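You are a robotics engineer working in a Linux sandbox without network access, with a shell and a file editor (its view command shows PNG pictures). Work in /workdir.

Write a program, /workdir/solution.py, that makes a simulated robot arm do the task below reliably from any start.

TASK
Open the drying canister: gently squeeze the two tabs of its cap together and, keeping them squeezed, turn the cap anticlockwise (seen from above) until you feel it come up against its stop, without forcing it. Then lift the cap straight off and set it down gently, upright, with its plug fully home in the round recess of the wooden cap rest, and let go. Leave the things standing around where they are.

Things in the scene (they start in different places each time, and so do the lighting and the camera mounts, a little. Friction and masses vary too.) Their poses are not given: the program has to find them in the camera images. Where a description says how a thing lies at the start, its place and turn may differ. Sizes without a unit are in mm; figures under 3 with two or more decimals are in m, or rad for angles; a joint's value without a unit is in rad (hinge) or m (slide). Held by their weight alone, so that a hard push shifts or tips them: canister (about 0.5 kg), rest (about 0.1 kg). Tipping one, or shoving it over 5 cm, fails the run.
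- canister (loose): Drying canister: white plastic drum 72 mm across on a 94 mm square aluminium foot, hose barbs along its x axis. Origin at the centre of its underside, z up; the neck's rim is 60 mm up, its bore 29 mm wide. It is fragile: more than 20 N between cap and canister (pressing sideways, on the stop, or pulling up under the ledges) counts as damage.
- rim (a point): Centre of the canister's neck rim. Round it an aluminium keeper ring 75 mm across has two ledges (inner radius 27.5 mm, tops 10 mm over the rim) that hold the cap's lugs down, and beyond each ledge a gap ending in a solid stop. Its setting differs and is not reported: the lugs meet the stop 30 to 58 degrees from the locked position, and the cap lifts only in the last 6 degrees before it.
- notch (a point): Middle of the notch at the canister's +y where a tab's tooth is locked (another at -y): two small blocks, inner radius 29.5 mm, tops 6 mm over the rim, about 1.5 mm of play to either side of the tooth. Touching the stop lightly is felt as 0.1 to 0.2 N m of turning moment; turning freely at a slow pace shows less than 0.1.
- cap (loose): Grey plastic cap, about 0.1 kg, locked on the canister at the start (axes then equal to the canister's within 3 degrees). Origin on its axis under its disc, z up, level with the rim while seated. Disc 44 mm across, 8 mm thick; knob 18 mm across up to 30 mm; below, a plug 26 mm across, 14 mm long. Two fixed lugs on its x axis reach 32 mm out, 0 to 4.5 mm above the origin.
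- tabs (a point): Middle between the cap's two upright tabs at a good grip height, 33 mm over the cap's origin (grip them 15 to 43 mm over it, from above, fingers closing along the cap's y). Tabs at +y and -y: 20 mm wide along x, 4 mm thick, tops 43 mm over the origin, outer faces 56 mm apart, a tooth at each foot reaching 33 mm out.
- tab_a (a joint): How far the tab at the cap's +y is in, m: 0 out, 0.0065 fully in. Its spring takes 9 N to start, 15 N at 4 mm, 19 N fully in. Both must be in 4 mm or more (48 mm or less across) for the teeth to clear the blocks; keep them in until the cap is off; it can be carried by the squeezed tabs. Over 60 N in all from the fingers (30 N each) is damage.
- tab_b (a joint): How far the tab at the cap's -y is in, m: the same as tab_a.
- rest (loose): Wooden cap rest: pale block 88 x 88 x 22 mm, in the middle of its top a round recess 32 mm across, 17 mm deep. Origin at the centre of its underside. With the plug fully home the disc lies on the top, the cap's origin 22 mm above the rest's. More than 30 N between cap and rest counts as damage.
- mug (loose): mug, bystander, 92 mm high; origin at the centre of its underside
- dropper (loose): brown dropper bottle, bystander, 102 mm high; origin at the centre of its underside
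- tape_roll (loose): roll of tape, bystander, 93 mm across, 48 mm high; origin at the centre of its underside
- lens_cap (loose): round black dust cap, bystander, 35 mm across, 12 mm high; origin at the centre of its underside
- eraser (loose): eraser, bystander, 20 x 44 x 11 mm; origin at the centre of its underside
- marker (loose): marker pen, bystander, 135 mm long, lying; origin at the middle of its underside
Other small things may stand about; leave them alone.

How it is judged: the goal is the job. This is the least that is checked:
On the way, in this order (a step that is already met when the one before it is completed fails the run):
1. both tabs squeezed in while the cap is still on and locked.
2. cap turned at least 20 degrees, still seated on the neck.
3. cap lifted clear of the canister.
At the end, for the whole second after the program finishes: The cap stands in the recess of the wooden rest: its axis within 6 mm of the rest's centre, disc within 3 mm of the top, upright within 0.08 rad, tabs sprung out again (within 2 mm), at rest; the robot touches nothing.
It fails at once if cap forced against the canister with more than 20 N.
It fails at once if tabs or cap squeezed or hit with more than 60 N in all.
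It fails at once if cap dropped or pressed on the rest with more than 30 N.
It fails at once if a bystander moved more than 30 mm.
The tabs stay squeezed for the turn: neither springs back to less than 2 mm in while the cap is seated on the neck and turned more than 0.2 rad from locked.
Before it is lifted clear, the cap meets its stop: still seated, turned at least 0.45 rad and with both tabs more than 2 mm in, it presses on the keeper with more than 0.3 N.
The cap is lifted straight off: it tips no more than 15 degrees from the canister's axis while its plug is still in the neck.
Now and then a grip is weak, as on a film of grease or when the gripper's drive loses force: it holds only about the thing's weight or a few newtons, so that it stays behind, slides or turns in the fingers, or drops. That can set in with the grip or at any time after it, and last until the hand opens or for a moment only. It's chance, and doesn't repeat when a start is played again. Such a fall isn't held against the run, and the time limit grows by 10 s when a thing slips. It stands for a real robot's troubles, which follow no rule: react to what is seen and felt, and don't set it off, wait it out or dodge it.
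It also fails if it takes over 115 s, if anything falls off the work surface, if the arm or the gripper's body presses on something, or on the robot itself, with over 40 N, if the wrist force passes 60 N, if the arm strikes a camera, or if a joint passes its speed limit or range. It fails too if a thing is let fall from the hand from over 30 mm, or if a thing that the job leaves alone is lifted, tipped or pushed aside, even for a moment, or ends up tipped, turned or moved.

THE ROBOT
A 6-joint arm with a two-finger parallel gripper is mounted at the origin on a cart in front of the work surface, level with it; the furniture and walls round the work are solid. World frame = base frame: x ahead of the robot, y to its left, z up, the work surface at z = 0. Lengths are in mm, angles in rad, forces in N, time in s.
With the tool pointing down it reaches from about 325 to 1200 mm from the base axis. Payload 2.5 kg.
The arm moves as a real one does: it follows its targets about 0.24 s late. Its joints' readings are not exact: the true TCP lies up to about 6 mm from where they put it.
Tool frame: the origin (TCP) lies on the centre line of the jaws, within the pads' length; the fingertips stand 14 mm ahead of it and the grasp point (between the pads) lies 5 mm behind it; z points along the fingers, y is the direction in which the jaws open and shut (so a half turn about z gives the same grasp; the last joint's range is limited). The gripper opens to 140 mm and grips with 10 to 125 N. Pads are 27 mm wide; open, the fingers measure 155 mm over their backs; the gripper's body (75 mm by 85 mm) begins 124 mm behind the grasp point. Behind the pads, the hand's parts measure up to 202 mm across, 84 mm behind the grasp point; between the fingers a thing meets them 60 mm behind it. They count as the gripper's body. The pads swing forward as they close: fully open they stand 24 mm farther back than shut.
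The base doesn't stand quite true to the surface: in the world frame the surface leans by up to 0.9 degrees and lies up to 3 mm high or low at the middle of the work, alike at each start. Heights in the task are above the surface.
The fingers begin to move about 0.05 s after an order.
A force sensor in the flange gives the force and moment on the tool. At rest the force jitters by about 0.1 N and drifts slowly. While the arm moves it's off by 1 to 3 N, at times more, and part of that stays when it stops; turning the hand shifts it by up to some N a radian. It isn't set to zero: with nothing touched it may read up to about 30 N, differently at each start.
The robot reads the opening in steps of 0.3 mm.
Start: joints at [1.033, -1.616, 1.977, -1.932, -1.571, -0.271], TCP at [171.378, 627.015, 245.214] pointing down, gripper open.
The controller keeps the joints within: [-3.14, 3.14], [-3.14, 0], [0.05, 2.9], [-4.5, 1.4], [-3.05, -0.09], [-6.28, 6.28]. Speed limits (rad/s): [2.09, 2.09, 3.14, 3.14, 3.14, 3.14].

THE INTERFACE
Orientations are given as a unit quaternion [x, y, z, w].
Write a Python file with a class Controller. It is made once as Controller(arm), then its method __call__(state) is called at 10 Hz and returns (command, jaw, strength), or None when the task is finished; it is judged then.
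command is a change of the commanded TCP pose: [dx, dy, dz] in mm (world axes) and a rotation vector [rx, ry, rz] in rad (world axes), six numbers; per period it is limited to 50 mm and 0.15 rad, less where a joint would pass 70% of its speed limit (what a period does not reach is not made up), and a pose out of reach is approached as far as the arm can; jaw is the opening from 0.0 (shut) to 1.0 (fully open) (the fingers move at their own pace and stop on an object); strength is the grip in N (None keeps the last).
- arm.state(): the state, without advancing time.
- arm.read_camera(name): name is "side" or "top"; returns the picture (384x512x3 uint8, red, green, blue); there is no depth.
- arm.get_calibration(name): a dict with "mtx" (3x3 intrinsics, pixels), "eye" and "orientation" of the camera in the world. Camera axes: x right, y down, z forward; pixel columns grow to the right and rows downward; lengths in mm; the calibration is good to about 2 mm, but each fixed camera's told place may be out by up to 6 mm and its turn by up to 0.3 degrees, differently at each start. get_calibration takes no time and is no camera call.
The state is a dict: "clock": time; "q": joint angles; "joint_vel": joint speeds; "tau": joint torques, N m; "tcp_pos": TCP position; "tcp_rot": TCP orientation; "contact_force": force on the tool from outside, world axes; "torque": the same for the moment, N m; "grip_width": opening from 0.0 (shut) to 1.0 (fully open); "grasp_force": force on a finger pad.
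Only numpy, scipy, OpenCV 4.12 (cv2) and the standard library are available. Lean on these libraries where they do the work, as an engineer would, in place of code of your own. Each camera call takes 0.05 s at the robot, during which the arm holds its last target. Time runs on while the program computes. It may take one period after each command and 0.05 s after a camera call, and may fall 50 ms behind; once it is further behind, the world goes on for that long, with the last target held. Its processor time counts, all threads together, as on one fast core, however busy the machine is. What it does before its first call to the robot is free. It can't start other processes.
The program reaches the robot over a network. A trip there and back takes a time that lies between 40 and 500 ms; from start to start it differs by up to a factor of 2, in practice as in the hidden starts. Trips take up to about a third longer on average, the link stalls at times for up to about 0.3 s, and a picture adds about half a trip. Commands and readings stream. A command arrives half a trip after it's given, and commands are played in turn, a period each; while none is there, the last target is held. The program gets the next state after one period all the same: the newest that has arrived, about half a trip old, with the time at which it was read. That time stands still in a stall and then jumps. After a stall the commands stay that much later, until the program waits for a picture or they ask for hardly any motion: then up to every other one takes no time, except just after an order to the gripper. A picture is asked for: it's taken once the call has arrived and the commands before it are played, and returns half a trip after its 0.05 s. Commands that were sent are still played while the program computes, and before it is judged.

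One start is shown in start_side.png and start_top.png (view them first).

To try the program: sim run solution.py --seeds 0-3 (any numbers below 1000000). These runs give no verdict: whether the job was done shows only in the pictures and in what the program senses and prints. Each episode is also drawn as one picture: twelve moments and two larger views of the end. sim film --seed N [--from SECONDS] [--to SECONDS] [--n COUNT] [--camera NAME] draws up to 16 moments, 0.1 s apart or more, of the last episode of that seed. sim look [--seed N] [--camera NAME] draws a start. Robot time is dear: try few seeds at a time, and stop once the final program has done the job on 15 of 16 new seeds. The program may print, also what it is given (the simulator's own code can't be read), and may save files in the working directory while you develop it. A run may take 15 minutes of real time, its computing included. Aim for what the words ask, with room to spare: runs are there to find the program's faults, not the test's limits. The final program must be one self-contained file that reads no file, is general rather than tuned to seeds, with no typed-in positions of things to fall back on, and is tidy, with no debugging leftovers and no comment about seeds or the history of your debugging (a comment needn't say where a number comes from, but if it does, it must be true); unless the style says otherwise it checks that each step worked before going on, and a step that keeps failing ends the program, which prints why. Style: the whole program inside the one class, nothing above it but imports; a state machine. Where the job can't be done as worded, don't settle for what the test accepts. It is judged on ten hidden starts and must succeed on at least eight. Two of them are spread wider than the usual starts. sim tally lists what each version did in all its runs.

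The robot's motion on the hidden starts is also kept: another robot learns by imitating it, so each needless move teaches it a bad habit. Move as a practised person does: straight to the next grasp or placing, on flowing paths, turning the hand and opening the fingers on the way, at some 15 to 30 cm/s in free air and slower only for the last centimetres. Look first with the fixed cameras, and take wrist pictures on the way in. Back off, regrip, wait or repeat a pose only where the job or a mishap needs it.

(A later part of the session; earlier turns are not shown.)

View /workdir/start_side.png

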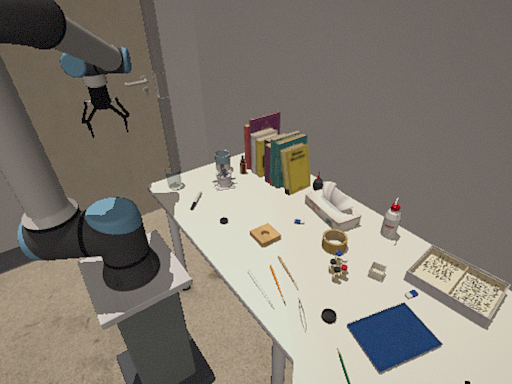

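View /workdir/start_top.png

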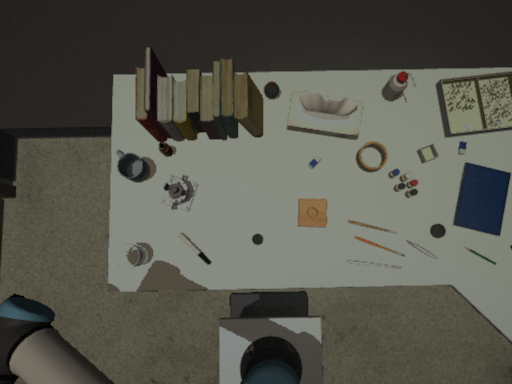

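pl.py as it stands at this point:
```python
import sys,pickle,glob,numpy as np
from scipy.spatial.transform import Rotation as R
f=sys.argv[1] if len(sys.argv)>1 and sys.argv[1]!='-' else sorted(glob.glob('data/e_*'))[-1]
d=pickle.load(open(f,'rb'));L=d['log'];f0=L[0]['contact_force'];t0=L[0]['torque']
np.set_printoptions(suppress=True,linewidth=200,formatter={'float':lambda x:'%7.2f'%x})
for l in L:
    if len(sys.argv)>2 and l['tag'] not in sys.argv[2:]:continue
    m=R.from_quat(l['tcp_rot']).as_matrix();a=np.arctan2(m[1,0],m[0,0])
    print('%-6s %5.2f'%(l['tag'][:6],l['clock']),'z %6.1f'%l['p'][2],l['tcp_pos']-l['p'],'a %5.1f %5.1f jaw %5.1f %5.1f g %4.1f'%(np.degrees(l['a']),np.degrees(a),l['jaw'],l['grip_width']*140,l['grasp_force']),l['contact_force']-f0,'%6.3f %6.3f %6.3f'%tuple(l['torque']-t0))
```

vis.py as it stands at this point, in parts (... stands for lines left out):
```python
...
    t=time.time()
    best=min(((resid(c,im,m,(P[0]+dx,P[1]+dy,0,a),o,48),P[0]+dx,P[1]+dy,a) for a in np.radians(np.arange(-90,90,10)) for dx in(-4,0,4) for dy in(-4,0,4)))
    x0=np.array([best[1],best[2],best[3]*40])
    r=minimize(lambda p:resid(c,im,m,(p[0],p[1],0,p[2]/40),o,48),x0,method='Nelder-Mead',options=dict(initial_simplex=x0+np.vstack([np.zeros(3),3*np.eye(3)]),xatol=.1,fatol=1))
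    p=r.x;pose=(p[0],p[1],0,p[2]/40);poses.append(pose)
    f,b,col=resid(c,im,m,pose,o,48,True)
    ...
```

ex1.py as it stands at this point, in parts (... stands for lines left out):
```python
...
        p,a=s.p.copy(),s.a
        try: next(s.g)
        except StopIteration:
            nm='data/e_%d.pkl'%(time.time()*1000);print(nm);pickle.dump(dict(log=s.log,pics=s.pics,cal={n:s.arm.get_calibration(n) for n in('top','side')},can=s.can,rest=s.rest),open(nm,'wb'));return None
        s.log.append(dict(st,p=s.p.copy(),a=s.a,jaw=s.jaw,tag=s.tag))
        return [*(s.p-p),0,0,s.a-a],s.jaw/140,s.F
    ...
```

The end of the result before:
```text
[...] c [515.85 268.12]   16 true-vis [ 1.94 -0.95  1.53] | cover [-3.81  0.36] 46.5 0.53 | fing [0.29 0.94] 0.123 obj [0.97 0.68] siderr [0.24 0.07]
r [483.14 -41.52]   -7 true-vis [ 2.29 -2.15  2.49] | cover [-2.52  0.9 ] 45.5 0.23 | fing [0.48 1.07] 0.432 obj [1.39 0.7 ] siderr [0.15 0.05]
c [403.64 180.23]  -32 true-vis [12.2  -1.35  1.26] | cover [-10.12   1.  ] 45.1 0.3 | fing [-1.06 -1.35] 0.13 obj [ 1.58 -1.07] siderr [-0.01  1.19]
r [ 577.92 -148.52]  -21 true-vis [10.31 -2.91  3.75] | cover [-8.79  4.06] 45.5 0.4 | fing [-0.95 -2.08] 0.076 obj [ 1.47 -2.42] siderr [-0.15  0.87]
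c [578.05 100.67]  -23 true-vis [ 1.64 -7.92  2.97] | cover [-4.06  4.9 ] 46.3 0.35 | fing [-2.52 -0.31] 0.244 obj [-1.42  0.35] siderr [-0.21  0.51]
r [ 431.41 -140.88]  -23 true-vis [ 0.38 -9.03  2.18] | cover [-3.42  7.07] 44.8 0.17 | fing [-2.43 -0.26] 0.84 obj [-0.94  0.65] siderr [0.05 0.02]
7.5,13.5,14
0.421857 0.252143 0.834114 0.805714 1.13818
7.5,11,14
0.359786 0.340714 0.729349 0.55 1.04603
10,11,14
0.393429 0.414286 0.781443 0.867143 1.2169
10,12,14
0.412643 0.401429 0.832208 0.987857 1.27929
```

```bash
cd /workdir; cat > solution.py <<'E'
import cv2
import numpy as np
from scipy.interpolate import BSpline
from scipy.optimize import least_squares, minimize
from scipy.spatial.transform import Rotation


class Controller:
    """Opens the drying canister and stands its cap in the wooden rest.

    A state machine: each state is a generator that yields once per control
    period and returns the name of the next state. Units: mm, rad, N, s.
    A pose is [x, y, z, yaw].
    """

    PERIOD = 0.1
    UP = np.array([0.0, 0.0, 1.0])

    # The things.
    RIM = 60.0              # cap origin over the canister's underside
    REST_TOP = 22.0
    PLUG = 14.0
    TABS_OUT = 56.0         # across the tabs
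    TABS_IN = 42.0          # opening read with both tabs fully in
    EARLIEST_STOP = np.radians(25)
    LATEST_STOP = np.radians(66)

    # The robot and its cell.
    JAW_RANGE = 140.0
    FINGERTIP = 14.0        # ahead of the TCP, jaws shut
    WRIST_COVER = 385.0     # the round blue cover over the TCP, tool down
    WRIST_COVER_RADIUS = 46.0
    SURFACE = np.array([0.0095, -0.0042, -2.3])  # z = a x + b y + c, found by touch

    # How the job is done.
    GRIP_HEIGHT = 33.0      # TCP over the cap's origin
    HOVER = 48.0            # TCP over the grip point, fingertips clear of the tabs
    JAW_CLEAR = 76.0
    JAW_SQUEEZE = 34.0
    GRIP_FORCE = 23.0
    SPEED = 280.0
    ACCELERATION = 450.0
    STOP_MOMENT = 0.06      # over the moment of free turning, N m
    TOUCH_FORCE = 3.0
    TOUCH_LEAD = 0.9        # how far the target may lead the arm when feeling for a surface
    TRIES = 4

    def __init__(self, arm):
        self.arm = arm
        self.states = {
            "survey": self.survey, "approach": self.approach, "align": self.align,
            "squeeze": self.squeeze, "turn": self.turn, "lift": self.lift,
            "carry": self.carry, "inspect": self.inspect, "place": self.place,
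            "release": self.release, "verify": self.verify,
        }
        self.phase = "survey"
        self.step = self.survey()
        self.tries = {}
        self.sensed = None
        self.pos = self.rot = None          # commanded TCP pose
        self.jaw = self.JAW_RANGE
        self.canister_model = self.make_canister()
        self.rest_model = self.make_rest()

    def __call__(self, state):
        self.sensed = state
        if self.pos is None:
            self.take_sensed_pose()
        self.sent_pos, self.sent_rot = self.pos.copy(), self.rot
        while True:
            try:
                next(self.step)
                break
            except StopIteration as end:
                self.phase = end.value
                if self.phase not in self.states:
                    return None
                self.step = self.states[self.phase]()
        turn = (self.rot * self.sent_rot.inv()).as_rotvec()
        return np.r_[self.pos - self.sent_pos, turn], self.jaw / self.JAW_RANGE, self.GRIP_FORCE

    def retry(self, trouble, state):
        """Go to `state` to mend a trouble, or give up if it keeps coming back."""
        self.tries[trouble] = self.tries.get(trouble, 0) + 1
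        if self.tries[trouble] >= self.TRIES:
            return self.fail(f"{trouble}, {self.TRIES} times")
        print(f"{self.phase}: {trouble}; going to {state}")
        return state

    @staticmethod
    def fail(reason):
        print("Giving up:", reason)
        return "failed"

    # ------------------------------------------------------------------ states

    def survey(self):
        """Find the canister and the rest before the arm is in the way."""
        self.top, self.side = self.look("top"), self.look("side")
        self.canister = self.find(self.canister_model)
        self.rest = self.find(self.rest_model)
        if self.canister is None or self.rest is None:
            yield
            return self.retry("canister or rest not found", "survey")
        self.offset = np.zeros(3)           # from what the top camera sees to arm coordinates
        self.cap = self.canister + [0, 0, self.RIM, 0]
        self.locked_yaw = self.cap[3] = self.nearest_yaw(self.cap[3])
        return "approach"

    def approach(self):
        """One sweep to just over the tabs, turning the hand and setting the jaws."""
        hover = self.grip_point() + self.HOVER * self.UP
        over = np.r_[hover[:2], max(self.pos[2], hover[2])]
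        yield from self.glide([over, hover], self.pointing_down(self.cap[3]), self.JAW_CLEAR)
        return "align"

    def align(self):
        """See the hand in both cameras, which cancels their errors and the arm's."""
        yield from self.settle()
        top, side = self.look("top"), self.look("side")
        self.sensed = self.arm.state()
        offset = self.wrist_offset(top)
        if offset is None:
            yield
            return self.retry("hand not seen", "align")
        self.offset = offset
        self.mend_offset(self.side_shift(self.canister_model, self.canister), self.finger_shift(side),
                         self.cap[:3], 1.8)
        return "squeeze"

    def squeeze(self):
        """Come down round the tabs and press them in, rising as the pads swing forward."""
        grip = self.grip_point()
        yield from self.glide([grip + 0.6 * self.HOVER * self.UP, grip], jaw=self.TABS_OUT + 10)
        for self.jaw in np.linspace(self.jaw, self.TABS_OUT + 3, 5):
            yield
        self.free = self.wrench()
        widths = np.linspace(self.jaw, self.TABS_IN, 11)[1:]
        for self.jaw in widths:
            ahead = np.clip(self.jaw - 3.5, self.TABS_IN, self.TABS_OUT)    # the arm lags the jaws
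            self.pos = grip + (self.pad_setback(self.TABS_OUT) - self.pad_setback(ahead) + 0.1) * self.UP
            yield
        self.jaw = self.JAW_SQUEEZE
        self.seated_z = self.pos[2]
        for _ in range(12):
            yield
            if self.holding():
                return "turn"
        return self.fail("the tabs did not go in")

    def turn(self):
        """Turn anticlockwise until the moment rises at the stop."""
        yaw, moments = self.cap[3], []
        while yaw - self.locked_yaw < self.LATEST_STOP:
            yaw += np.radians(16 if yaw - self.locked_yaw < self.EARLIEST_STOP else 6) * self.PERIOD
            self.rot = self.pointing_down(yaw)
            yield
            if not self.holding():
                return self.fail("lost")
            load = self.wrench() - self.free
            self.pos[2] += 0.01 * (load[2] - np.clip(load[2], -2.5, 1.5))
            moments.append(-load[5])
            if len(moments) > 10 and moments[-1] > np.median(moments[-15:-3]) + self.STOP_MOMENT:
                self.cap[3] = yaw
                return "lift"
        return self.fail("no stop was felt")

    def lift(self):
        """Ease off the stop and draw the cap straight up."""
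        yield from self.glide([self.pos], self.pointing_down(self.cap[3] - np.radians(2.5)))
        yield from self.wait(3)
        yield from self.glide([self.pos + 6 * self.UP], speed=12, leave=12)
        yield from self.glide([self.pos + 20 * self.UP], speed=60, enter=12, leave=60)
        return "carry"

    def carry(self):
        self.home_z = self.seated_z + self.rest[2] + self.REST_TOP - self.cap[2]
        hover = np.r_[self.rest[:2] + self.offset[:2], self.home_z + self.PLUG + 30]
        high = self.seated_z + 70
        yield from self.glide([np.r_[self.pos[:2], high], np.r_[hover[:2], high], hover], enter=60)
        return "inspect"

    def inspect(self):
        yield from self.settle()
        side = self.look("side")
        self.sensed = self.arm.state()
        self.mend_offset(self.side_shift(self.rest_model, self.rest), self.finger_shift(side), self.rest[:3], 1.4)
        return "place"

    def place(self):
        home = np.r_[self.rest[:2] + self.offset[:2], self.home_z]
        yield from self.glide([home + (self.PLUG + 15) * self.UP, home + (self.PLUG + 1.5) * self.UP])
        if (yield from self.feel_down(home[2] + self.PLUG - 2.0)):
            yield from self.glide([self.pos + 3 * self.UP])
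            yield from self.wait(8)
            return self.fail("rim")
        yield from self.glide([home + 1.5 * self.UP], speed=25)
        if not (yield from self.feel_down(home[2] - 5)):
            return self.fail("no touch")
        return "release"

    def release(self):
        for self.jaw in (48.0, 54.0, 62.0, self.JAW_CLEAR):
            yield
        yield from self.glide([self.pos + 70 * self.UP])
        return "verify"

    def verify(self):
        yield from self.settle()
        self.look("side")
        return "done"

    # ------------------------------------------------------------------ motion

    def take_sensed_pose(self):
        self.pos = np.array(self.sensed["tcp_pos"], float)
        self.rot = Rotation.from_quat(self.sensed["tcp_rot"])

    @staticmethod
    def pointing_down(yaw):
        return Rotation.from_euler("xz", [np.pi, yaw])

    @staticmethod
    def yaw_of(rotation):
        x_axis = rotation.apply([1, 0, 0])
        return np.arctan2(x_axis[1], x_axis[0])

    def nearest_yaw(self, yaw):
        """Of the two hand yaws that give the same grasp, the one that turns the wrist less."""
        now = self.yaw_of(self.rot)
        sweep = np.arctan2(self.cap[1], self.cap[0]) - np.arctan2(self.pos[1], self.pos[0])
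        return yaw + np.pi * np.round((now + sweep - yaw) / np.pi)

    def grip_point(self):
        return self.cap[:3] + self.offset + self.GRIP_HEIGHT * self.UP

    @staticmethod
    def pad_setback(width):
        """How far the pads stand behind their shut position: they swing on 100 mm links."""
        return 99.9 - np.sqrt(100.0 ** 2 - (width / 2 - 5) ** 2)

    @staticmethod
    def wait(periods):
        for _ in range(periods):
            yield

    def glide(self, points, rot=None, jaw=None, speed=SPEED, enter=0.0, leave=0.0):
        """Move to the last point on a curve that rounds off the points before it."""
        control = np.vstack([self.pos, *points])
        degree = min(2, len(points))
        knots = np.r_[[0] * degree, np.linspace(0, 1, len(control) - degree + 1), [1] * degree]
        curve = BSpline(knots, control, degree)(np.linspace(0, 1, 200))
        steps = np.linalg.norm(np.diff(curve, axis=0), axis=1)
        along = np.r_[0, np.cumsum(steps)]
        pace = np.minimum(speed, np.sqrt(np.minimum(
            enter ** 2 + 2 * self.ACCELERATION * along,
            leave ** 2 + 2 * self.ACCELERATION * (along[-1] - along))))
        times = np.r_[0, np.cumsum(2 * steps / (pace[1:] + pace[:-1] + 1e-9) + 1e-9)]
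        start_rot, start_jaw = self.rot, self.jaw
        turn = np.zeros(3) if rot is None else (rot * start_rot.inv()).as_rotvec()
        periods = int(np.ceil(max(times[-1] / self.PERIOD, 1.5 * np.linalg.norm(turn) / 0.13)))
        for part in np.linspace(0, 1, periods + 1)[1:]:
            ease = part * part * (3 - 2 * part)
            self.pos = np.array([np.interp(part * times[-1], times, axis) for axis in curve.T])
            self.rot = Rotation.from_rotvec(turn * ease) * start_rot
            if jaw is not None:
                self.jaw = start_jaw + (jaw - start_jaw) * ease
            yield

    def settle(self):
        """Let the arm catch up with its target."""
        for _ in range(20):
            if np.linalg.norm(self.sensed["tcp_pos"] - self.pos) < 6:
                return
            yield

    def feel_down(self, lowest):
        """Creep down until something is touched (True) or `lowest` is reached (False)."""
        forces = [self.wrench()[2]]
        while self.sensed["tcp_pos"][2] > lowest + self.TOUCH_LEAD:
            self.pos[2] = min(self.pos[2], max(self.sensed["tcp_pos"][2] - self.TOUCH_LEAD, self.pos[2] - 0.25))
            yield
            if self.wrench()[2] > np.median(forces) + self.TOUCH_FORCE:
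                return True
            forces.append(self.wrench()[2])
        return False

    # ------------------------------------------------------------------- touch

    def wrench(self):
        return np.r_[self.sensed["contact_force"], self.sensed["torque"]]

    def width(self):
        return self.sensed["grip_width"] * self.JAW_RANGE

    def holding(self):
        """Both tabs are in, between the pads."""
        return abs(self.width() - self.TABS_IN) < 3 and self.sensed["grasp_force"] > 12

    # ------------------------------------------------------------------ models
    # A model is a list of prisms (drawing layer, corners, side shade, top shade)
    # with a table of the shades' usual colours as a share of the table top's.

    @staticmethod
    def prism(outline, low, high):
        return np.c_[np.vstack([outline, outline]), np.repeat([low, high], len(outline))]

    def disc(self, radius, low, high):
        angles = np.linspace(0, 2 * np.pi, 20, endpoint=False)
        return self.prism(radius * np.c_[np.cos(angles), np.sin(angles)], low, high)

    def box(self, x0, x1, y0, y1, low, high):
        return self.prism([[x0, y0], [x1, y0], [x1, y1], [x0, y1]], low, high)

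    def make_canister(self):
        parts = [(0, self.box(-47, 47, -47, 47, 0, 6), 1, 2),       # foot
                 (1, self.disc(36, 6, 50), 3, 3),                   # drum
                 (2, self.disc(37.5, 50, 69), 11, 4),               # keeper ring
                 (4, self.disc(22, 60, 68), 5, 6),                  # cap disc
                 (5, self.disc(9, 68, 90), 5, 7)]                   # knob
        for k in (1, -1):
            parts += [(1, self.box(36 * k, 56.5 * k, -4, 4, 24, 32), 8, 8),         # barb
                      (3, self.box(20 * k, 27 * k, -5, 5, 60, 64.5), 5, 6),         # lug
                      (3, self.box(-6, 6, 20 * k, 33 * k, 60, 65), 5, 6),           # tooth
                      (5, self.box(-10, 10, 24 * k, 28 * k, 62, 103), 9, 10)]       # tab
        greys = [1, 0.35, 0.93, 0.55, 0.93, 0.15, 0.6, 0.58, 0.5, 0.22, 0.53, 0.4]
        return {"parts": parts, "shades": np.outer(greys, np.ones(3)), "middle": 45, "symmetry": np.pi}

    def make_rest(self):
        parts = [(0, self.box(-44, 44, -44, 44, 0, 22), 1, 2),      # block
                 (1, self.disc(16, 22, 22), 3, 3),                  # recess wall
                 (2, self.disc(14.5, 5, 5), 4, 4)]                  # recess floor
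        dark, pale = [0.5, 0.35, 0.2], [1.02, 0.78, 0.45]
        return {"parts": parts, "shades": np.array([[1, 1, 1], dark, pale, dark, pale]),
                "middle": 20, "symmetry": np.pi / 2}

    def make_pads(self, width, margin=0.0, length=90.0):
        tip = self.pad_setback(width) - self.FINGERTIP
        parts = [(0, self.box(-11 - margin, 11 + margin, k * (width / 2 - margin), k * (width / 2 + 7.5 + margin),
                              tip - margin, tip + length), 1, 1) for k in (1, -1)]
        return {"parts": parts, "shades": np.outer([1, 0], np.ones(3))}

    # ------------------------------------------------------------------ vision

    def look(self, camera):
        return self.make_view(self.arm.read_camera(camera), self.arm.get_calibration(camera))

    @staticmethod
    def make_view(image, calibration):
        rays = Rotation.from_quat(calibration["orientation"]).as_matrix() @ np.transpose(calibration["mtx"])
        return {"image": np.asarray(image, np.float32), "eye": np.asarray(calibration["eye"], float),
                "rays": rays, "shift": np.zeros(2)}

    @staticmethod
    def project(view, points):
        pixels = (points - view["eye"]) @ view["rays"]
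        return pixels[..., :2] / pixels[..., 2:] + view["shift"]

    @staticmethod
    def back_project(view, pixel, z):
        ray = np.linalg.solve(view["rays"].T, np.r_[pixel - view["shift"], 1])
        return view["eye"] + ray * (z - view["eye"][2]) / ray[2]

    def on_surface(self, xy):
        return np.r_[xy[:2], self.SURFACE @ np.r_[xy[:2], 1]]

    @staticmethod
    def crop(image, corner, size):
        rows = np.clip(corner[1] + np.arange(size), 0, image.shape[0] - 1)
        columns = np.clip(corner[0] + np.arange(size), 0, image.shape[1] - 1)
        return image[np.ix_(rows, columns)]

    def window(self, view, point, size):
        """The square of picture round a point, as a share of the table top's colour."""
        corner = np.round(self.project(view, point) - size / 2).astype(int)
        table = np.percentile(self.crop(view["image"], corner - 10, size + 20), 70, axis=(0, 1))
        return corner, self.crop(view["image"], corner, size) / (table + 1)

    def render(self, view, model, pose, corner, size, fine=5):
        """How much of each pixel of a window each of the model's shades covers."""
        turn = Rotation.from_rotvec(pose[3] * self.UP).as_matrix().T
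        parts = [(layer, corners @ turn + pose[:3], side, top) for layer, corners, side, top in model["parts"]]
        parts.sort(key=lambda part: (part[0], -np.linalg.norm(part[1].mean(0) - view["eye"])))
        labels = np.zeros((size * fine, size * fine), np.uint8)
        for _, corners, side, top in parts:
            pixels = np.round(((self.project(view, corners) - corner + 0.5) * fine - 0.5) * 16).astype(np.int32)
            cv2.fillConvexPoly(labels, cv2.convexHull(pixels), side, cv2.LINE_8, 4)
            cv2.fillConvexPoly(labels, pixels[len(pixels) // 2:], top, cv2.LINE_8, 4)
        cover = np.dstack([cv2.resize(cv2.compare(labels, shade, cv2.CMP_EQ), (size, size),
                                      interpolation=cv2.INTER_AREA) for shade in range(len(model["shades"]))])
        return cv2.GaussianBlur(cover.astype(np.float32) / 255, (0, 0), 0.55)

    def misfit(self, view, model, pose, corner, patch):
        """Robust difference between picture and model, with the shades' colours fitted."""
        seen = patch.reshape(-1, 3)
        cover = self.render(view, model, pose, corner, len(patch)).reshape(len(seen), -1)
        error = np.zeros((len(seen), 1))
        for _ in range(3):
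            weighted = (cover / (1 + error)).T
            shades = np.linalg.solve(weighted @ cover + 0.3 * np.eye(len(weighted)),
                                     weighted @ seen + 0.3 * model["shades"])
            error = ((cover @ shades - seen) ** 2).mean(1, keepdims=True) / 0.08 ** 2
        return np.log1p(error).mean()

    @staticmethod
    def descend(cost, start, steps):
        """Local minimum of a cost, to a twentieth of the first steps."""
        count = len(steps)
        result = minimize(lambda x: cost(start + x * steps), np.zeros(count), method="Nelder-Mead",
                          options={"initial_simplex": np.vstack([np.zeros(count), np.eye(count)]),
                                   "xatol": 0.05, "fatol": 1})
        return start + result.x * steps

    @staticmethod
    def detail(image):
        """Brightness and warmth of colour, less their slow changes."""
        image = (image @ [[1 / 3, 1.5], [1 / 3, 0], [1 / 3, -1.5]]).astype(np.float32)
        return image - cv2.GaussianBlur(image, (0, 0), 4)

    def match(self, view, model, spot, yaws, reach):
        """Best (score, yaw, pixel shift) of the model within `reach` pixels of a spot."""
        size = 40
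        corner, patch = self.window(view, spot + model["middle"] * self.UP, size + 2 * reach)
        patch, hits = self.detail(patch), []
        for yaw in yaws:
            cover = self.render(view, model, np.r_[spot, yaw], corner + reach, size, fine=3)
            scores = cv2.matchTemplate(patch, self.detail(cover @ model["shades"]), cv2.TM_CCOEFF_NORMED)
            _, score, _, at = cv2.minMaxLoc(scores)
            hits.append((score, yaw, np.array(at, float) - reach))
        return max(hits, key=lambda hit: hit[0])

    def find(self, model):
        """Pose of a thing on the table: search the top picture, confirm in the side one."""
        middle = model["middle"] * self.UP

        def best_near(spot, yaws, reach):
            score, yaw, shift = self.match(self.top, model, spot, yaws, reach)
            pixel = self.project(self.top, spot + middle) + shift
            return score, self.on_surface(self.back_project(self.top, pixel, spot[2] + middle[2])), yaw

        yaws = np.arange(0, model["symmetry"], np.pi / 15)
        hits = [best_near(self.on_surface([x, y]), yaws, 32) for x in (380, 560, 740) for y in range(-450, 451, 180)]
        hits.sort(key=lambda hit: -hit[0])
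        hits = [best_near(spot, yaw + np.array([-0.1, 0, 0.1]), 3) for _, spot, yaw in hits[:6]]
        hits = [(score + 0.5 * self.match(self.side, model, spot, [yaw], 5)[0], spot, yaw)
                for score, spot, yaw in hits]
        score, spot, yaw = max(hits, key=lambda hit: hit[0])
        if score < 0.6:
            return None
        corner, patch = self.window(self.top, spot + middle, 48)
        x, y, yaw = self.descend(lambda p: self.misfit(self.top, model, [p[0], p[1], spot[2], p[2]], corner, patch),
                                 np.r_[spot[:2], yaw], [2.5, 2.5, 0.06])
        return np.r_[x, y, spot[2], yaw]

    def side_shift(self, model, pose):
        """Pixels by which the first side picture shows a thing away from `pose`."""
        corner, patch = self.window(self.side, pose[:3] + model["middle"] * self.UP, 48)
        rough = self.match(self.side, model, pose[:3], [pose[3]], 5)[2]
        return self.descend(lambda shift: self.misfit(dict(self.side, shift=shift), model, pose, corner, patch),
                            rough, [0.5, 0.5])

    def hand_pose(self):
        return np.r_[self.sensed["tcp_pos"], self.yaw_of(Rotation.from_quat(self.sensed["tcp_rot"]))]

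    def finger_shift(self, view):
        """Pixels by which a side picture shows the dark fingertips away from their reported place."""
        pose, size = self.hand_pose(), 48
        corner = np.round(self.project(view, pose[:3]) - size / 2).astype(int)
        pads = self.make_pads(self.width())
        near = self.render(view, self.make_pads(self.width(), 22, 20), pose, corner, size)[..., 1] > 0.5
        seen = self.crop(view["image"], corner, size)[near]
        behind = self.crop(self.side["image"], corner, size)[near]
        black = np.percentile(seen, 4, axis=0)

        def cost(shift):
            cover = self.render(dict(view, shift=shift), pads, pose, corner, size)[near][:, 1:]
            return np.log1p(((behind + (black - behind) * cover - seen) ** 2).mean(1) / 25 ** 2).mean()

        grid = np.mgrid[-5:6, -5:6].reshape(2, -1).T
        return self.descend(cost, min(grid, key=cost), [0.5, 0.5])

    def wrist_offset(self, view):
        """Reported less seen place of the wrist's blue cover in a top picture, or None."""
        cover = self.sensed["tcp_pos"] + self.WRIST_COVER * self.UP
        centre = self.project(view, cover)
        radius = np.linalg.norm(self.project(view, cover + [self.WRIST_COVER_RADIUS, 0, 0]) - centre)
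        blue = view["image"][..., 2] - view["image"][..., 0]
        level = np.median(cv2.getRectSubPix(blue, (15, 15), tuple(centre)))
        angles = np.linspace(0, 2 * np.pi, 72, endpoint=False)
        spokes = np.c_[np.cos(angles), np.sin(angles)]
        radii = np.arange(0.4 * radius, 1.6 * radius, 0.1)
        samples = (centre + spokes[:, None] * radii[:, None]).astype(np.float32)
        outside = cv2.remap(blue, samples, None, cv2.INTER_LINEAR) < 0.4 * level
        edge = centre + spokes * radii[np.argmax(outside, axis=1), None]
        circle = least_squares(lambda c: np.linalg.norm(edge - c[:2], axis=1) - c[2], np.r_[centre, radius],
                               loss="cauchy", f_scale=0.5).x
        if level < 10 or abs(circle[2] / radius - 1) > 0.1:
            return None
        return cover - self.back_project(view, circle[:2], cover[2])

    def mend_offset(self, thing_shift, hand_shift, point, doubt):
        """Improve the offset, good to `doubt` mm, with the side camera's left-right reading."""
        column = self.project(self.side, point)[0]
        slope = np.r_[self.project(self.side, point + np.eye(3)[:2])[:, 0] - column, 0]
        miss = thing_shift[0] - hand_shift[0] - slope @ self.offset
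        if abs(miss) < 4 * doubt * np.linalg.norm(slope):
            self.offset = self.offset + slope * miss / (slope @ slope + (0.2 / doubt) ** 2)
E
cat > wrap.py <<'E'

import pickle,time
Base=Controller
class Controller(Base):
    def __init__(s,arm):
        s.log=[];s.pics=[];s.notes=[];super().__init__(arm)
    def look(s,c):
        v=super().look(c);s.pics.append(dict(cam=c,view=dict(v,image=v['image'].astype(np.uint8)),st=s.arm.state(),tag=s.phase,pos=s.pos.copy()));return v
    def mend_offset(s,*a):
        o=s.offset.copy();super().mend_offset(*a);print('  offset',o.round(1),'->',s.offset.round(1),np.round(a[0],2),np.round(a[1],2))
    def __call__(s,st):
        ph=s.phase
        try: r=super().__call__(st)
        except Exception:
            import traceback;traceback.print_exc();print(traceback.format_exc());r=None
        s.log.append(dict(st,p=s.pos.copy(),a=s.yaw_of(s.rot),jaw=s.jaw,tag=s.phase))
        if ph!=s.phase: s.notes.append('%s %.1f'%(s.phase,st['clock']))
        if r is None:
            nm='data/e_%d.pkl'%(time.time()*1000)
            if s.phase=='done': s.look('top')
            keep={k:getattr(s,k,None) for k in('canister','rest','cap','offset','home_z','seated_z','locked_yaw')}
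            pickle.dump(dict(log=s.log,pics=s.pics,**keep),open(nm,'wb'));print(nm,' | '.join(s.notes))
            try:
                F=lambda t:[l['contact_force'][2] for l in s.log if l['tag'] in t]
                sq=np.array(F(['squeeze','turn']))-s.free[2];M=np.array([l['torque'][2] for l in s.log if l['tag'] in('turn','lift')])-s.free[5]
                rel=[l for l in s.log if l['tag']=='release'][0];P=np.array(F(['place','release']))
                print('  can',s.canister[:2].round(),'yaw %.0f turned %.1f Fz %.1f..%.1f M med %.3f min %.3f | touch dz %.2f Fplace %.1f'%(np.degrees(s.locked_yaw),np.degrees(s.cap[3]-s.locked_yaw),sq.min(),sq.max(),np.median(M),M.min(),rel['tcp_pos'][2]-s.home_z,P.max()-np.median(P)))
            except Exception as e: print(e)
        return r
E
cat solution.py wrap.py > dev.py; sim run dev.py --seeds 0-2; python3 pl.py - squeeze turn lift place release
```

```text
seed 0: ran (18.12 s, 1.19 s of it while the program computed)
  peaks (forces smoothed over 0.04 s; joint_speed as a share of its limit): {'wrist_N': 10.79, 'joint_speed': 0.24}
  printed:
      offset [-1.1 -3.2 -0. ] -> [-0.4 -3.7 -0. ] [-1.28  1.32] [-1.71  0.65]
    Giving up: no stop was felt
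    data/e_1799223018895.pkl approach 0.0 | align 4.6 | squeeze 5.0 | turn 8.2 | failed 16.6
    list index out of range
seed 1: ran (23.95 s, 1.21 s of it while the program computed)
  peaks (forces smoothed over 0.04 s; joint_speed as a share of its limit): {'wrist_N': 13.5, 'joint_speed': 0.27}
  printed:
      offset [ 8.  -7.5  0. ] -> [ 8.4 -7.8  0. ] [2.71 1.53] [0.08 0.07]
      offset [ 8.4 -7.8  0. ] -> [ 8.6 -8.   0. ] [3.16 1.82] [0.28 0.42]
    data/e_1799223026189.pkl approach 0.0 | align 4.5 | squeeze 4.9 | turn 7.8 | lift 12.2 | carry 13.6 | inspect 15.2 | place 15.4 | release 20.5 | verify 21.7 | done 22.0
      can [536. 115.] yaw 25 turned 41.8 Fz -1.1..11.9 M med -0.005 min -0.069 | touch dz 0.31 Fplace 10.2
seed 2: ran (17.82 s, 1.12 s of it while the program computed)
  peaks (forces smoothed over 0.04 s; joint_speed as a share of its limit): {'wrist_N': 10.27, 'joint_speed': 0.28}
  printed:
      offset [-1.3 -4.6  0. ] -> [-1.2 -4.6  0. ] [-0.84 -0.33] [-1.19 -1.96]
    Giving up: no stop was felt
    data/e_1799223018850.pkl approach 0.0 | align 4.5 | squeeze 4.9 | turn 7.9 | failed 16.3
    list index out of range
seed 0 drawn, picture: /workdir/pics/film_24_0.png
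seed 1 drawn, picture: /workdir/pics/film_24_1.png
seed 2 drawn, picture: /workdir/pics/film_24_2.png
3 run
squeez  4.88 z  141.5 [  -1.48    1.74    4.37] a  24.9  25.2 jaw  75.4  76.0 g  0.0 [  -4.35   -1.14    0.47]  0.027  0.038 -0.083
squeez  5.65 z  136.1 [  -2.76    2.56    7.24] a  24.9  24.9 jaw  74.0  76.0 g  0.0 [  -4.86   -0.20    0.86]  0.042  0.052 -0.070
squeez  5.72 z  126.5 [  -5.38    4.99   16.78] a  24.9  24.9 jaw  72.1  76.0 g  0.0 [  -4.77   -0.27    1.24]  0.044  0.045 -0.065
squeez  5.85 z  113.6 [  -7.34    6.84   29.47] a  24.9  25.0 jaw  69.9  75.4 g  0.0 [  -4.94   -0.30    1.07]  0.055  0.063 -0.074
squeez  5.95 z  103.5 [  -7.50    7.03   38.19] a  24.9  25.0 jaw  68.0  74.1 g  0.0 [  -5.83    0.29    0.58]  0.064  0.081 -0.068
squeez  6.05 z   97.3 [  -6.29    6.00   40.57] a  24.9  25.0 jaw  66.6  72.1 g  0.0 [  -4.22   -0.70    1.35]  0.054  0.067 -0.075
squeez  6.13 z   95.3 [  -4.72    4.62   37.12] a  24.9  25.0 jaw  66.0  69.9 g  0.0 [  -4.67    0.15    0.32]  0.051  0.073 -0.069
squeez  6.23 z   95.3 [  -2.85    2.90   28.15] a  24.9  25.0 jaw  66.0  67.9 g  0.0 [  -4.85    0.46    0.39]  0.038  0.050 -0.069
squeez  6.34 z   95.3 [  -1.44    1.51   17.91] a  24.9  24.9 jaw  64.2  66.6 g  0.0 [  -5.52   -0.79   -0.69]  0.027  0.049 -0.084
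squeez  6.44 z   95.3 [  -0.75    0.75   10.19] a  24.9  24.9 jaw  62.5  66.0 g  0.0 [  -4.03    0.05   -0.09]  0.035  0.044 -0.068
squeez  6.55 z   95.3 [  -0.41    0.34    4.87] a  24.9  24.9 jaw  60.8  66.0 g  0.0 [  -3.89    0.40    0.05]  0.042  0.050 -0.072
squeez  6.65 z   95.3 [  -0.21    0.15    2.32] a  24.9  24.9 jaw  59.0  64.3 g  0.0 [  -4.13   -0.12    0.36]  0.041  0.050 -0.069
squeez  6.75 z   95.7 [  -0.10    0.07    0.73] a  24.9  24.9 jaw  57.3  62.4 g  0.0 [  -4.41   -0.32    0.44]  0.038  0.057 -0.065
squeez  6.83 z   95.8 [  -0.03    0.02    0.04] a  24.9  24.9 jaw  55.6  60.8 g  0.0 [  -4.51   -0.19    0.17]  0.046  0.063 -0.065
squeez  6.95 z   96.0 [   0.05   -0.03   -0.43] a  24.9  24.9 jaw  53.9  59.1 g  0.3 [  -4.02   -0.35    0.80] -0.147  0.002 -0.070
squeez  7.05 z   96.2 [   0.16   -0.11   -0.60] a  24.9  24.9 jaw  52.2  57.2 g  0.6 [  -3.21   -1.62    1.20] -0.389 -0.123 -0.077
squeez  7.14 z   96.4 [   0.26   -0.10   -0.58] a  24.9  24.9 jaw  50.5  55.9 g  4.5 [  -4.46   -1.31    3.04] -0.301  0.081 -0.081
squeez  7.25 z   96.5 [   0.33   -0.09   -0.46] a  24.9  24.9 jaw  48.8  54.3 g  9.8 [  -5.72   -0.92    4.71] -0.136  0.328 -0.083
squeez  7.34 z   96.7 [   0.35   -0.10   -0.43] a  24.9  24.9 jaw  47.1  52.6 g 11.0 [  -6.07   -0.65    5.72] -0.170  0.511 -0.075
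squeez  7.45 z   96.8 [   0.35   -0.11   -0.37] a  24.9  24.9 jaw  45.4  51.0 g 12.1 [  -6.17   -1.24    5.80] -0.169  0.556 -0.074
squeez  7.53 z   96.8 [   0.38   -0.12   -0.19] a  24.9  24.9 jaw  43.7  49.4 g 13.3 [  -6.83   -1.06    6.31] -0.190  0.673 -0.073
squeez  7.62 z   96.8 [   0.39   -0.12   -0.02] a  24.9  24.9 jaw  42.0  47.8 g 14.5 [  -6.79   -0.89    7.34] -0.224  0.827 -0.072
squeez  7.75 z   96.8 [   0.39   -0.12    0.17] a  24.9  24.9 jaw  34.0  46.1 g 15.7 [  -6.46   -1.55    7.58] -0.194  0.740 -0.073
turn    7.85 z   96.8 [   0.42   -0.11    0.33] a  26.5  24.9 jaw  34.0  44.2 g 16.8 [  -6.80   -1.01    8.15] -0.207  0.830 -0.075
turn    7.95 z   96.9 [   0.44   -0.14    0.37] a  28.1  24.9 jaw  34.0  42.6 g 18.0 [  -7.36   -1.77    9.81] -0.291  1.148 -0.078
turn    8.05 z   97.0 [   0.53   -0.08    0.42] a  29.7  24.9 jaw  34.0  41.3 g 21.8 [  -7.77   -0.41   12.30]  0.044  1.343 -0.078
turn    8.15 z   97.1 [   0.54   -0.08    0.33] a  31.3  25.2 jaw  34.0  41.3 g 21.8 [  -6.74   -0.39   11.72]  0.070  1.027 -0.127
turn    8.25 z   97.1 [   0.60   -0.07    0.28] a  32.9  25.9 jaw  34.0  41.3 g 21.9 [  -6.05    0.02    9.22]  0.114  0.481 -0.120
turn    8.33 z   97.2 [   0.64   -0.07    0.25] a  34.5  26.9 jaw  34.0  41.3 g 22.0 [  -4.55   -0.80    8.25]  0.103  0.220 -0.135
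turn    8.44 z   97.3 [   0.60   -0.06    0.23] a  36.1  28.3 jaw  34.0  41.3 g 22.1 [  -4.87   -0.11    6.28]  0.081  0.109 -0.108
turn    8.55 z   97.3 [   0.55   -0.06    0.22] a  37.7  30.0 jaw  34.0  41.3 g 22.2 [  -4.45   -0.13    6.43]  0.044  0.068 -0.100
turn    8.65 z   97.3 [   0.46   -0.06    0.18] a  39.3  31.5 jaw  34.0  41.3 g 22.2 [  -4.50   -0.51    5.21]  0.020  0.105 -0.093
turn    8.75 z   97.4 [   0.42   -0.05    0.19] a  40.9  33.1 jaw  34.0  41.3 g 22.3 [  -3.91   -0.34    5.00] -0.004  0.184 -0.085
turn    8.85 z   97.4 [   0.36   -0.06    0.17] a  42.5  34.7 jaw  34.0  41.3 g 22.3 [  -4.24   -0.65    5.06] -0.032  0.233 -0.091
turn    8.93 z   97.4 [   0.31   -0.06    0.15] a  44.1  36.0 jaw  34.0  41.3 g 22.3 [  -4.79   -0.82    3.75] -0.060  0.288 -0.104
turn    9.04 z   97.4 [   0.26   -0.04    0.14] a  45.7  37.7 jaw  34.0  41.3 g 22.3 [  -3.83   -1.01    3.31] -0.082  0.332 -0.090
turn    9.15 z   97.4 [   0.25   -0.05    0.14] a  47.3  39.5 jaw  34.0  41.3 g 22.3 [  -3.49   -1.49    4.64] -0.100  0.344 -0.098
turn    9.24 z   97.5 [   0.21   -0.06    0.11] a  48.9  40.9 jaw  34.0  41.3 g 22.3 [  -3.65   -0.38    3.85] -0.108  0.377 -0.088
turn    9.34 z   97.5 [   0.19   -0.05    0.11] a  50.5  42.5 jaw  34.0  41.3 g 22.3 [  -4.26   -0.68    3.81] -0.115  0.392 -0.073
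turn    9.45 z   97.5 [   0.18   -0.05    0.11] a  51.1  44.3 jaw  34.0  41.3 g 22.4 [  -3.62   -1.14    3.56] -0.129  0.407 -0.092
turn    9.54 z   97.5 [   0.17   -0.05    0.10] a  51.7  45.7 jaw  34.0  41.3 g 22.4 [  -3.44   -0.20    3.46] -0.125  0.410 -0.071
turn    9.65 z   97.5 [   0.15   -0.05    0.09] a  52.3  47.5 jaw  34.0  41.3 g 22.4 [  -2.96   -1.01    3.79] -0.130  0.412 -0.076
turn    9.73 z   97.6 [   0.15   -0.05    0.09] a  52.9  48.7 jaw  34.0  40.9 g 22.4 [  -3.15   -0.45    3.99] -0.132  0.411 -0.067
turn    9.84 z   97.6 [   0.14   -0.05    0.09] a  53.5  50.0 jaw  34.0  40.9 g 22.4 [  -3.70   -0.96    3.43] -0.148  0.431 -0.067
turn    9.95 z   97.6 [   0.13   -0.05    0.09] a  54.1  50.9 jaw  34.0  40.9 g 22.4 [  -3.82   -1.06    2.30] -0.151  0.423 -0.066
turn   10.05 z   97.6 [   0.12   -0.04    0.08] a  54.7  51.7 jaw  34.0  40.9 g 22.4 [  -2.71   -0.69    3.05] -0.148  0.407 -0.075
turn   10.14 z   97.6 [   0.10   -0.05    0.08] a  55.3  52.3 jaw  34.0  40.9 g 22.4 [  -2.41   -1.42    3.04] -0.149  0.395 -0.076
turn   10.24 z   97.6 [   0.09   -0.04    0.07] a  55.9  52.9 jaw  34.0  40.9 g 22.4 [  -2.26   -1.05    2.54] -0.150  0.391 -0.071
turn   10.34 z   97.6 [   0.09   -0.04    0.08] a  56.5  53.5 jaw  34.0  40.9 g 22.4 [  -2.08   -1.01    2.38] -0.137  0.396 -0.073
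turn   10.44 z   97.6 [   0.09   -0.05    0.07] a  57.1  54.1 jaw  34.0  40.9 g 22.4 [  -2.04   -0.83    3.21] -0.135  0.394 -0.063
turn   10.55 z   97.6 [   0.07   -0.04    0.06] a  57.7  54.8 jaw  34.0  40.9 g 22.4 [  -2.06   -0.36    2.29] -0.143  0.390 -0.056
turn   10.65 z   97.6 [   0.08   -0.04    0.08] a  58.3  55.4 jaw  34.0  40.9 g 22.4 [  -2.07   -0.40    2.24] -0.136  0.391 -0.068
turn   10.74 z   97.6 [   0.07   -0.04    0.08] a  58.9  55.9 jaw  34.0  40.9 g 22.4 [  -1.57   -0.85    2.19] -0.135  0.389 -0.074
turn   10.84 z   97.6 [   0.06   -0.03    0.08] a  59.5  56.5 jaw  34.0  40.9 g 22.4 [  -1.77   -0.50    2.23] -0.135  0.381 -0.062
turn   10.94 z   97.6 [   0.05   -0.03    0.07] a  60.1  57.1 jaw  34.0  40.9 g 22.4 [  -1.73   -0.34    2.16] -0.131  0.385 -0.067
turn   11.05 z   97.6 [   0.07   -0.04    0.08] a  60.7  57.8 jaw  34.0  40.9 g 22.4 [  -1.73    0.00    2.00] -0.135  0.380 -0.063
turn   11.15 z   97.6 [   0.06   -0.03    0.09] a  61.3  58.4 jaw  34.0  40.9 g 22.4 [  -1.64   -0.58    1.18] -0.141  0.386 -0.060
turn   11.25 z   97.6 [   0.05   -0.03    0.09] a  61.9  59.0 jaw  34.0  40.9 g 22.5 [  -1.99   -0.86    1.87] -0.138  0.380 -0.061
turn   11.35 z   97.6 [   0.05   -0.03    0.08] a  62.5  59.6 jaw  34.0  40.9 g 22.5 [  -1.44   -0.59    1.52] -0.143  0.382 -0.058
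turn   11.43 z   97.6 [   0.07   -0.04    0.10] a  63.1  60.1 jaw  34.0  40.9 g 22.5 [  -2.16   -0.85    1.81] -0.136  0.381 -0.062
turn   11.53 z   97.6 [   0.06   -0.03    0.09] a  63.7  60.7 jaw  34.0  40.9 g 22.5 [  -1.22   -1.33    2.20] -0.142  0.380 -0.065
turn   11.65 z   97.6 [   0.06   -0.03    0.10] a  64.3  61.4 jaw  34.0  40.9 g 22.5 [  -1.50   -0.93    1.85] -0.145  0.389 -0.061
turn   11.74 z   97.6 [   0.07   -0.04    0.10] a  64.9  61.9 jaw  34.0  40.9 g 22.5 [  -1.25   -0.73    1.77] -0.151  0.396 -0.053
turn   11.85 z   97.6 [   0.07   -0.04    0.09] a  65.5  62.6 jaw  34.0  40.9 g 22.5 [  -2.03   -1.37    2.36] -0.153  0.390 -0.050
turn   11.95 z   97.6 [   0.04   -0.04    0.07] a  66.1  63.2 jaw  34.0  40.9 g 22.6 [  -2.32   -1.09    2.66] -0.117  0.631 -0.091
turn   12.05 z   97.7 [   0.02   -0.02    0.07] a  66.7  63.8 jaw  34.0  40.9 g 22.6 [  -2.12   -1.25    2.86] -0.168  0.607 -0.122
lift   12.15 z   97.7 [   0.06   -0.05    0.07] a  64.2  64.4 jaw  34.0  40.9 g 22.5 [  -1.27   -0.90    1.75] -0.202  0.309 -0.132
lift   12.25 z   97.7 [   0.09   -0.05    0.09] a  64.2  65.0 jaw  34.0  40.9 g 22.5 [  -0.94   -0.30    1.91] -0.184  0.224 -0.119
lift   12.34 z   97.7 [   0.09   -0.05    0.09] a  64.2  65.5 jaw  34.0  40.9 g 22.5 [  -0.80   -0.93    1.82] -0.177  0.187 -0.120
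lift   12.45 z   97.7 [   0.09   -0.05    0.10] a  64.2  65.8 jaw  34.0  40.9 g 22.5 [  -0.97   -0.79    2.25] -0.172  0.156 -0.090
lift   12.55 z   98.5 [   0.12   -0.04   -0.76] a  64.2  65.2 jaw  34.0  40.9 g 22.5 [  -0.33   -0.23    2.14] -0.092 -0.053 -0.024
lift   12.64 z   99.6 [   0.15   -0.05   -1.77] a  64.2  64.8 jaw  34.0  40.9 g 22.5 [  -0.48    0.36    1.69] -0.050 -0.236  0.003
lift   12.75 z  100.6 [   0.17   -0.03   -2.78] a  64.2  64.5 jaw  34.0  40.9 g 22.5 [  -0.85    0.14    1.63] -0.036 -0.243 -0.002
lift   12.85 z  101.6 [   0.12   -0.03   -3.74] a  64.2  64.4 jaw  34.0  40.9 g 22.6 [  -0.38    0.54    0.42] -0.049 -0.125 -0.003
lift   12.95 z  102.6 [  -0.09   -0.00   -4.52] a  64.2  64.3 jaw  34.0  40.9 g 22.7 [  -1.01    0.40   -0.68]  0.002 -0.001 -0.020
lift   13.05 z  103.7 [  -0.15    0.02   -4.90] a  64.2  64.3 jaw  34.0  40.9 g 22.7 [  -0.98   -0.15   -0.83] -0.005  0.001 -0.024
lift   13.15 z  106.8 [  -0.14    0.01   -7.13] a  64.2  64.3 jaw  34.0  40.9 g 22.7 [  -1.05   -0.37   -1.20] -0.012  0.006 -0.018
lift   13.24 z  112.4 [  -0.13   -0.01  -11.87] a  64.2  64.3 jaw  34.0  40.9 g 22.7 [  -0.63   -0.26   -1.33] -0.006  0.003 -0.023
lift   13.34 z  118.0 [  -0.12    0.01  -16.51] a  64.2  64.3 jaw  34.0  40.9 g 22.7 [  -0.27    0.24   -1.27] -0.001  0.009 -0.027
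lift   13.44 z  123.7 [  -0.15    0.02  -20.93] a  64.2  64.3 jaw  34.0  40.9 g 22.7 [  -0.69   -0.14   -1.73] -0.005  0.002 -0.018
place  15.45 z  102.7 [  -0.55    1.88    6.75] a  64.2  64.2 jaw  34.0  40.9 g 22.7 [  -0.46   -0.82   -1.44] -0.029  0.003 -0.031
place  15.93 z   98.0 [  -0.18    0.15    6.35] a  64.2  64.2 jaw  34.0  40.9 g 22.7 [  -1.76    0.39   -2.08] -0.020  0.021 -0.006
place  16.02 z   90.0 [  -0.25    0.19   14.18] a  64.2  64.2 jaw  34.0  40.9 g 22.7 [  -1.82    0.08   -1.49] -0.012  0.019 -0.010
place  16.12 z   82.1 [  -0.24    0.19   21.89] a  64.2  64.2 jaw  34.0  40.9 g 22.7 [  -1.73   -0.16   -1.50] -0.006  0.009 -0.013
place  16.23 z   77.4 [  -0.20    0.16   25.50] a  64.2  64.2 jaw  34.0  40.9 g 22.7 [  -1.83    0.00   -0.78] -0.006  0.015 -0.016
place  16.32 z   75.8 [  -0.11    0.10   24.42] a  64.2  64.2 jaw  34.0  40.9 g 22.7 [  -0.38    0.64   -0.56] -0.002  0.007 -0.015
place  16.42 z   75.8 [  -0.06    0.07   19.38] a  64.2  64.2 jaw  34.0  40.9 g 22.7 [  -0.61   -0.35   -0.62] -0.002 -0.004 -0.025
place  16.52 z   75.8 [  -0.07    0.07   13.20] a  64.2  64.2 jaw  34.0  40.9 g 22.7 [  -1.47    0.07   -1.14]  0.004  0.004 -0.015
place  16.62 z   75.8 [  -0.15    0.08    7.27] a  64.2  64.2 jaw  34.0  40.9 g 22.7 [  -0.90    0.27   -1.02]  0.000  0.000 -0.011
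place  16.73 z   75.8 [  -0.17    0.08    3.65] a  64.2  64.2 jaw  34.0  40.9 g 22.7 [  -1.37    0.07   -1.18]  0.002  0.004 -0.014
place  16.82 z   75.8 [  -0.17    0.09    1.80] a  64.2  64.2 jaw  34.0  40.9 g 22.7 [  -1.38   -0.43   -1.28] -0.013  0.010 -0.021
place  16.93 z   75.6 [  -0.15    0.08    0.90] a  64.2  64.2 jaw  34.0  40.9 g 22.7 [  -0.83   -0.14   -1.54] -0.011  0.006 -0.018
place  17.02 z   75.4 [  -0.13    0.06    0.70] a  64.2  64.2 jaw  34.0  40.9 g 22.7 [  -1.32   -0.38   -1.23]  0.001  0.008 -0.023
place  17.12 z   75.1 [  -0.13    0.06    0.73] a  64.2  64.2 jaw  34.0  40.9 g 22.7 [  -1.14    0.10   -0.89] -0.011  0.001 -0.017
place  17.22 z   74.9 [  -0.12    0.05    0.88] a  64.2  64.2 jaw  34.0  40.9 g 22.7 [  -1.16   -0.08   -0.90] -0.000  0.013 -0.019
place  17.32 z   74.7 [  -0.11    0.06    0.90] a  64.2  64.2 jaw  34.0  40.9 g 22.7 [  -0.91   -0.01   -0.93] -0.010  0.004 -0.016
place  17.42 z   74.5 [  -0.11    0.07    0.90] a  64.2  64.2 jaw  34.0  40.9 g 22.7 [  -1.04    0.16   -1.22] -0.003  0.007 -0.025
place  17.52 z   74.3 [  -0.10    0.05    0.90] a  64.2  64.2 jaw  34.0  40.9 g 22.7 [  -0.57   -0.26   -1.21]  0.000  0.008 -0.014
place  17.62 z   74.1 [  -0.12    0.06    0.90] a  64.2  64.2 jaw  34.0  40.9 g 22.7 [  -0.96    0.20   -1.20]  0.000  0.004 -0.019
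place  17.71 z   73.9 [  -0.12    0.07    0.90] a  64.2  64.2 jaw  34.0  40.9 g 22.7 [  -0.99    0.15   -1.50] -0.007  0.009 -0.014
place  17.82 z   73.7 [  -0.10    0.06    0.90] a  64.2  64.2 jaw  34.0  40.9 g 22.7 [  -0.87    0.58   -1.16]  0.004  0.007 -0.011
place  17.92 z   73.5 [  -0.13    0.06    0.90] a  64.2  64.2 jaw  34.0  40.9 g 22.7 [  -0.41    0.59   -0.99] -0.001  0.004 -0.007
place  18.02 z   73.3 [  -0.11    0.05    0.90] a  64.2  64.2 jaw  34.0  40.9 g 22.7 [  -0.92    0.45   -1.09] -0.007  0.012 -0.005
place  18.12 z   73.1 [  -0.11    0.06    0.90] a  64.2  64.2 jaw  34.0  40.9 g 22.7 [  -0.87    0.06   -0.86] -0.007 -0.003 -0.011
place  18.21 z   72.9 [  -0.12    0.07    0.90] a  64.2  64.2 jaw  34.0  40.9 g 22.7 [  -1.10    0.04   -1.20] -0.007 -0.000 -0.022
place  18.31 z   72.7 [  -0.11    0.05    0.90] a  64.2  64.2 jaw  34.0  40.9 g 22.7 [  -0.69   -0.59   -0.88] -0.007  0.005 -0.023
place  18.42 z   72.5 [  -0.11    0.07    0.90] a  64.2  64.2 jaw  34.0  40.9 g 22.7 [  -1.30   -0.27   -0.74] -0.004  0.000 -0.014
place  18.52 z   70.8 [  -0.11    0.05    2.40] a  64.2  64.2 jaw  34.0  40.9 g 22.7 [  -1.20   -0.07   -0.46] -0.001  0.009 -0.012
place  18.62 z   68.3 [  -0.12    0.06    4.62] a  64.2  64.2 jaw  34.0  40.9 g 22.7 [  -0.63    0.04   -1.02] -0.006  0.005 -0.013
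place  18.73 z   65.9 [  -0.10    0.07    6.84] a  64.2  64.3 jaw  34.0  40.9 g 22.7 [  -0.98   -0.51   -1.00]  0.000  0.009 -0.025
place  18.82 z   63.5 [  -0.09    0.05    8.87] a  64.2  64.2 jaw  34.0  40.9 g 22.7 [  -0.44   -0.59   -0.68] -0.010  0.002 -0.031
place  18.93 z   61.8 [  -0.07    0.03    9.59] a  64.2  64.2 jaw  34.0  40.9 g 22.7 [  -0.55   -0.76   -0.48] -0.017 -0.008 -0.021
place  19.02 z   61.8 [  -0.07    0.03    7.96] a  64.2  64.2 jaw  34.0  40.9 g 22.7 [  -1.07   -1.15   -0.79] -0.103  0.026 -0.027
place  19.12 z   61.8 [  -0.08    0.00    6.11] a  64.2  64.2 jaw  34.0  40.9 g 22.7 [  -1.03   -1.01   -1.42] -0.130  0.021 -0.029
place  19.22 z   61.8 [  -0.09    0.02    3.95] a  64.2  64.2 jaw  34.0  40.9 g 22.7 [  -0.44   -1.00   -0.93] -0.114  0.016 -0.030
place  19.32 z   61.8 [  -0.12    0.04    2.10] a  64.2  64.2 jaw  34.0  40.9 g 22.7 [   0.23   -0.53   -1.46] -0.122  0.012 -0.028
place  19.41 z   61.8 [  -0.13    0.04    1.05] a  64.2  64.2 jaw  34.0  40.9 g 22.7 [   0.24   -0.77   -1.65] -0.139  0.019 -0.034
place  19.52 z   61.5 [  -0.12    0.03    0.63] a  64.2  64.2 jaw  34.0  40.9 g 22.7 [  -0.21   -1.56   -1.74] -0.128  0.020 -0.032
place  19.62 z   61.3 [  -0.11    0.03    0.65] a  64.2  64.2 jaw  34.0  40.9 g 22.7 [  -0.44   -0.93   -1.36] -0.120  0.014 -0.031
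place  19.73 z   61.0 [  -0.10    0.02    0.76] a  64.2  64.2 jaw  34.0  40.9 g 22.7 [  -0.80   -0.78   -1.53] -0.117  0.015 -0.027
place  19.82 z   60.8 [  -0.10    0.03    0.90] a  64.2  64.2 jaw  34.0  40.9 g 22.7 [  -0.71   -1.02   -1.34] -0.124  0.021 -0.031
place  19.93 z   60.7 [  -0.10    0.02    0.90] a  64.2  64.2 jaw  34.0  40.9 g 22.7 [  -0.57   -1.15   -2.01] -0.118  0.014 -0.025
place  20.02 z   60.5 [  -0.10    0.03    0.90] a  64.2  64.2 jaw  34.0  40.9 g 22.7 [  -0.71   -0.95   -1.66] -0.121  0.019 -0.027
place  20.12 z   60.3 [  -0.11    0.03    0.90] a  64.2  64.2 jaw  34.0  40.9 g 22.7 [  -0.94   -0.97   -1.39] -0.132  0.022 -0.025
place  20.22 z   60.1 [  -0.10    0.02    0.90] a  64.2  64.2 jaw  34.0  40.9 g 22.7 [  -0.93   -0.76   -1.39] -0.130  0.023 -0.026
place  20.32 z   59.9 [  -0.07    0.03    0.90] a  64.2  64.2 jaw  34.0  40.9 g 23.0 [  -1.12   -0.42   -0.01]  0.021  0.140 -0.037
place  20.43 z   59.8 [   0.02   -0.00    0.90] a  64.2  64.2 jaw  34.0  40.9 g 23.5 [  -0.92    0.05    1.58]  0.097  0.275 -0.040
releas 20.52 z   59.8 [   0.12   -0.05    0.82] a  64.2  64.2 jaw  48.0  40.9 g 24.0 [  -1.52    0.30    4.36]  0.204  0.461 -0.056
releas 20.62 z   59.8 [   0.24   -0.10    0.77] a  64.2  64.2 jaw  54.0  40.9 g 24.5 [  -2.17   -0.01    6.38]  0.291  0.619 -0.057
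releas 20.73 z   59.8 [   0.34   -0.16    0.71] a  64.2  64.3 jaw  62.0  40.9 g 24.9 [  -2.88    0.06    9.06]  0.344  0.761 -0.059
releas 20.82 z   59.8 [   0.00    0.00    0.19] a  64.2  64.2 jaw  76.0  48.1 g 14.0 [  -0.38   -0.80    0.42]  0.039 -0.082 -0.028
releas 20.93 z   62.0 [  -0.09    0.03   -2.19] a  64.2  64.2 jaw  76.0  53.9 g  9.8 [  -0.58   -1.48   -1.35] -0.110  0.004 -0.033
releas 21.02 z   68.5 [  -0.03    0.01   -8.74] a  64.2  64.2 jaw  76.0  62.1 g  0.0 [  -0.55   -1.35    0.18] -0.022  0.010 -0.040
releas 21.12 z   79.5 [   0.01    0.01  -19.66] a  64.2  64.2 jaw  76.0  75.7 g  0.0 [  -0.56   -1.14    0.05] -0.016  0.016 -0.036
releas 21.22 z   94.8 [  -0.02    0.01  -34.77] a  64.2  64.2 jaw  76.0  76.0 g  0.0 [  -0.21   -1.25    0.09] -0.012  0.017 -0.038
releas 21.32 z  110.1 [  -0.08    0.04  -48.72] a  64.2  64.2 jaw  76.0  76.0 g  0.0 [  -1.09   -0.69    0.14] -0.001  0.014 -0.026
releas 21.43 z  121.0 [  -0.12    0.06  -55.31] a  64.2  64.2 jaw  76.0  76.0 g  0.0 [  -0.59   -0.29   -0.51] -0.009  0.020 -0.023
releas 21.51 z  127.6 [  -0.10    0.02  -55.78] a  64.2  64.2 jaw  76.0  76.0 g  0.0 [  -0.96   -0.05   -2.07] -0.017  0.024 -0.028
releas 21.62 z  129.8 [   0.07   -0.04  -45.37] a  64.2  64.2 jaw  76.0  76.0 g  0.0 [  -1.73   -1.38   -1.54] -0.027  0.031 -0.016
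```

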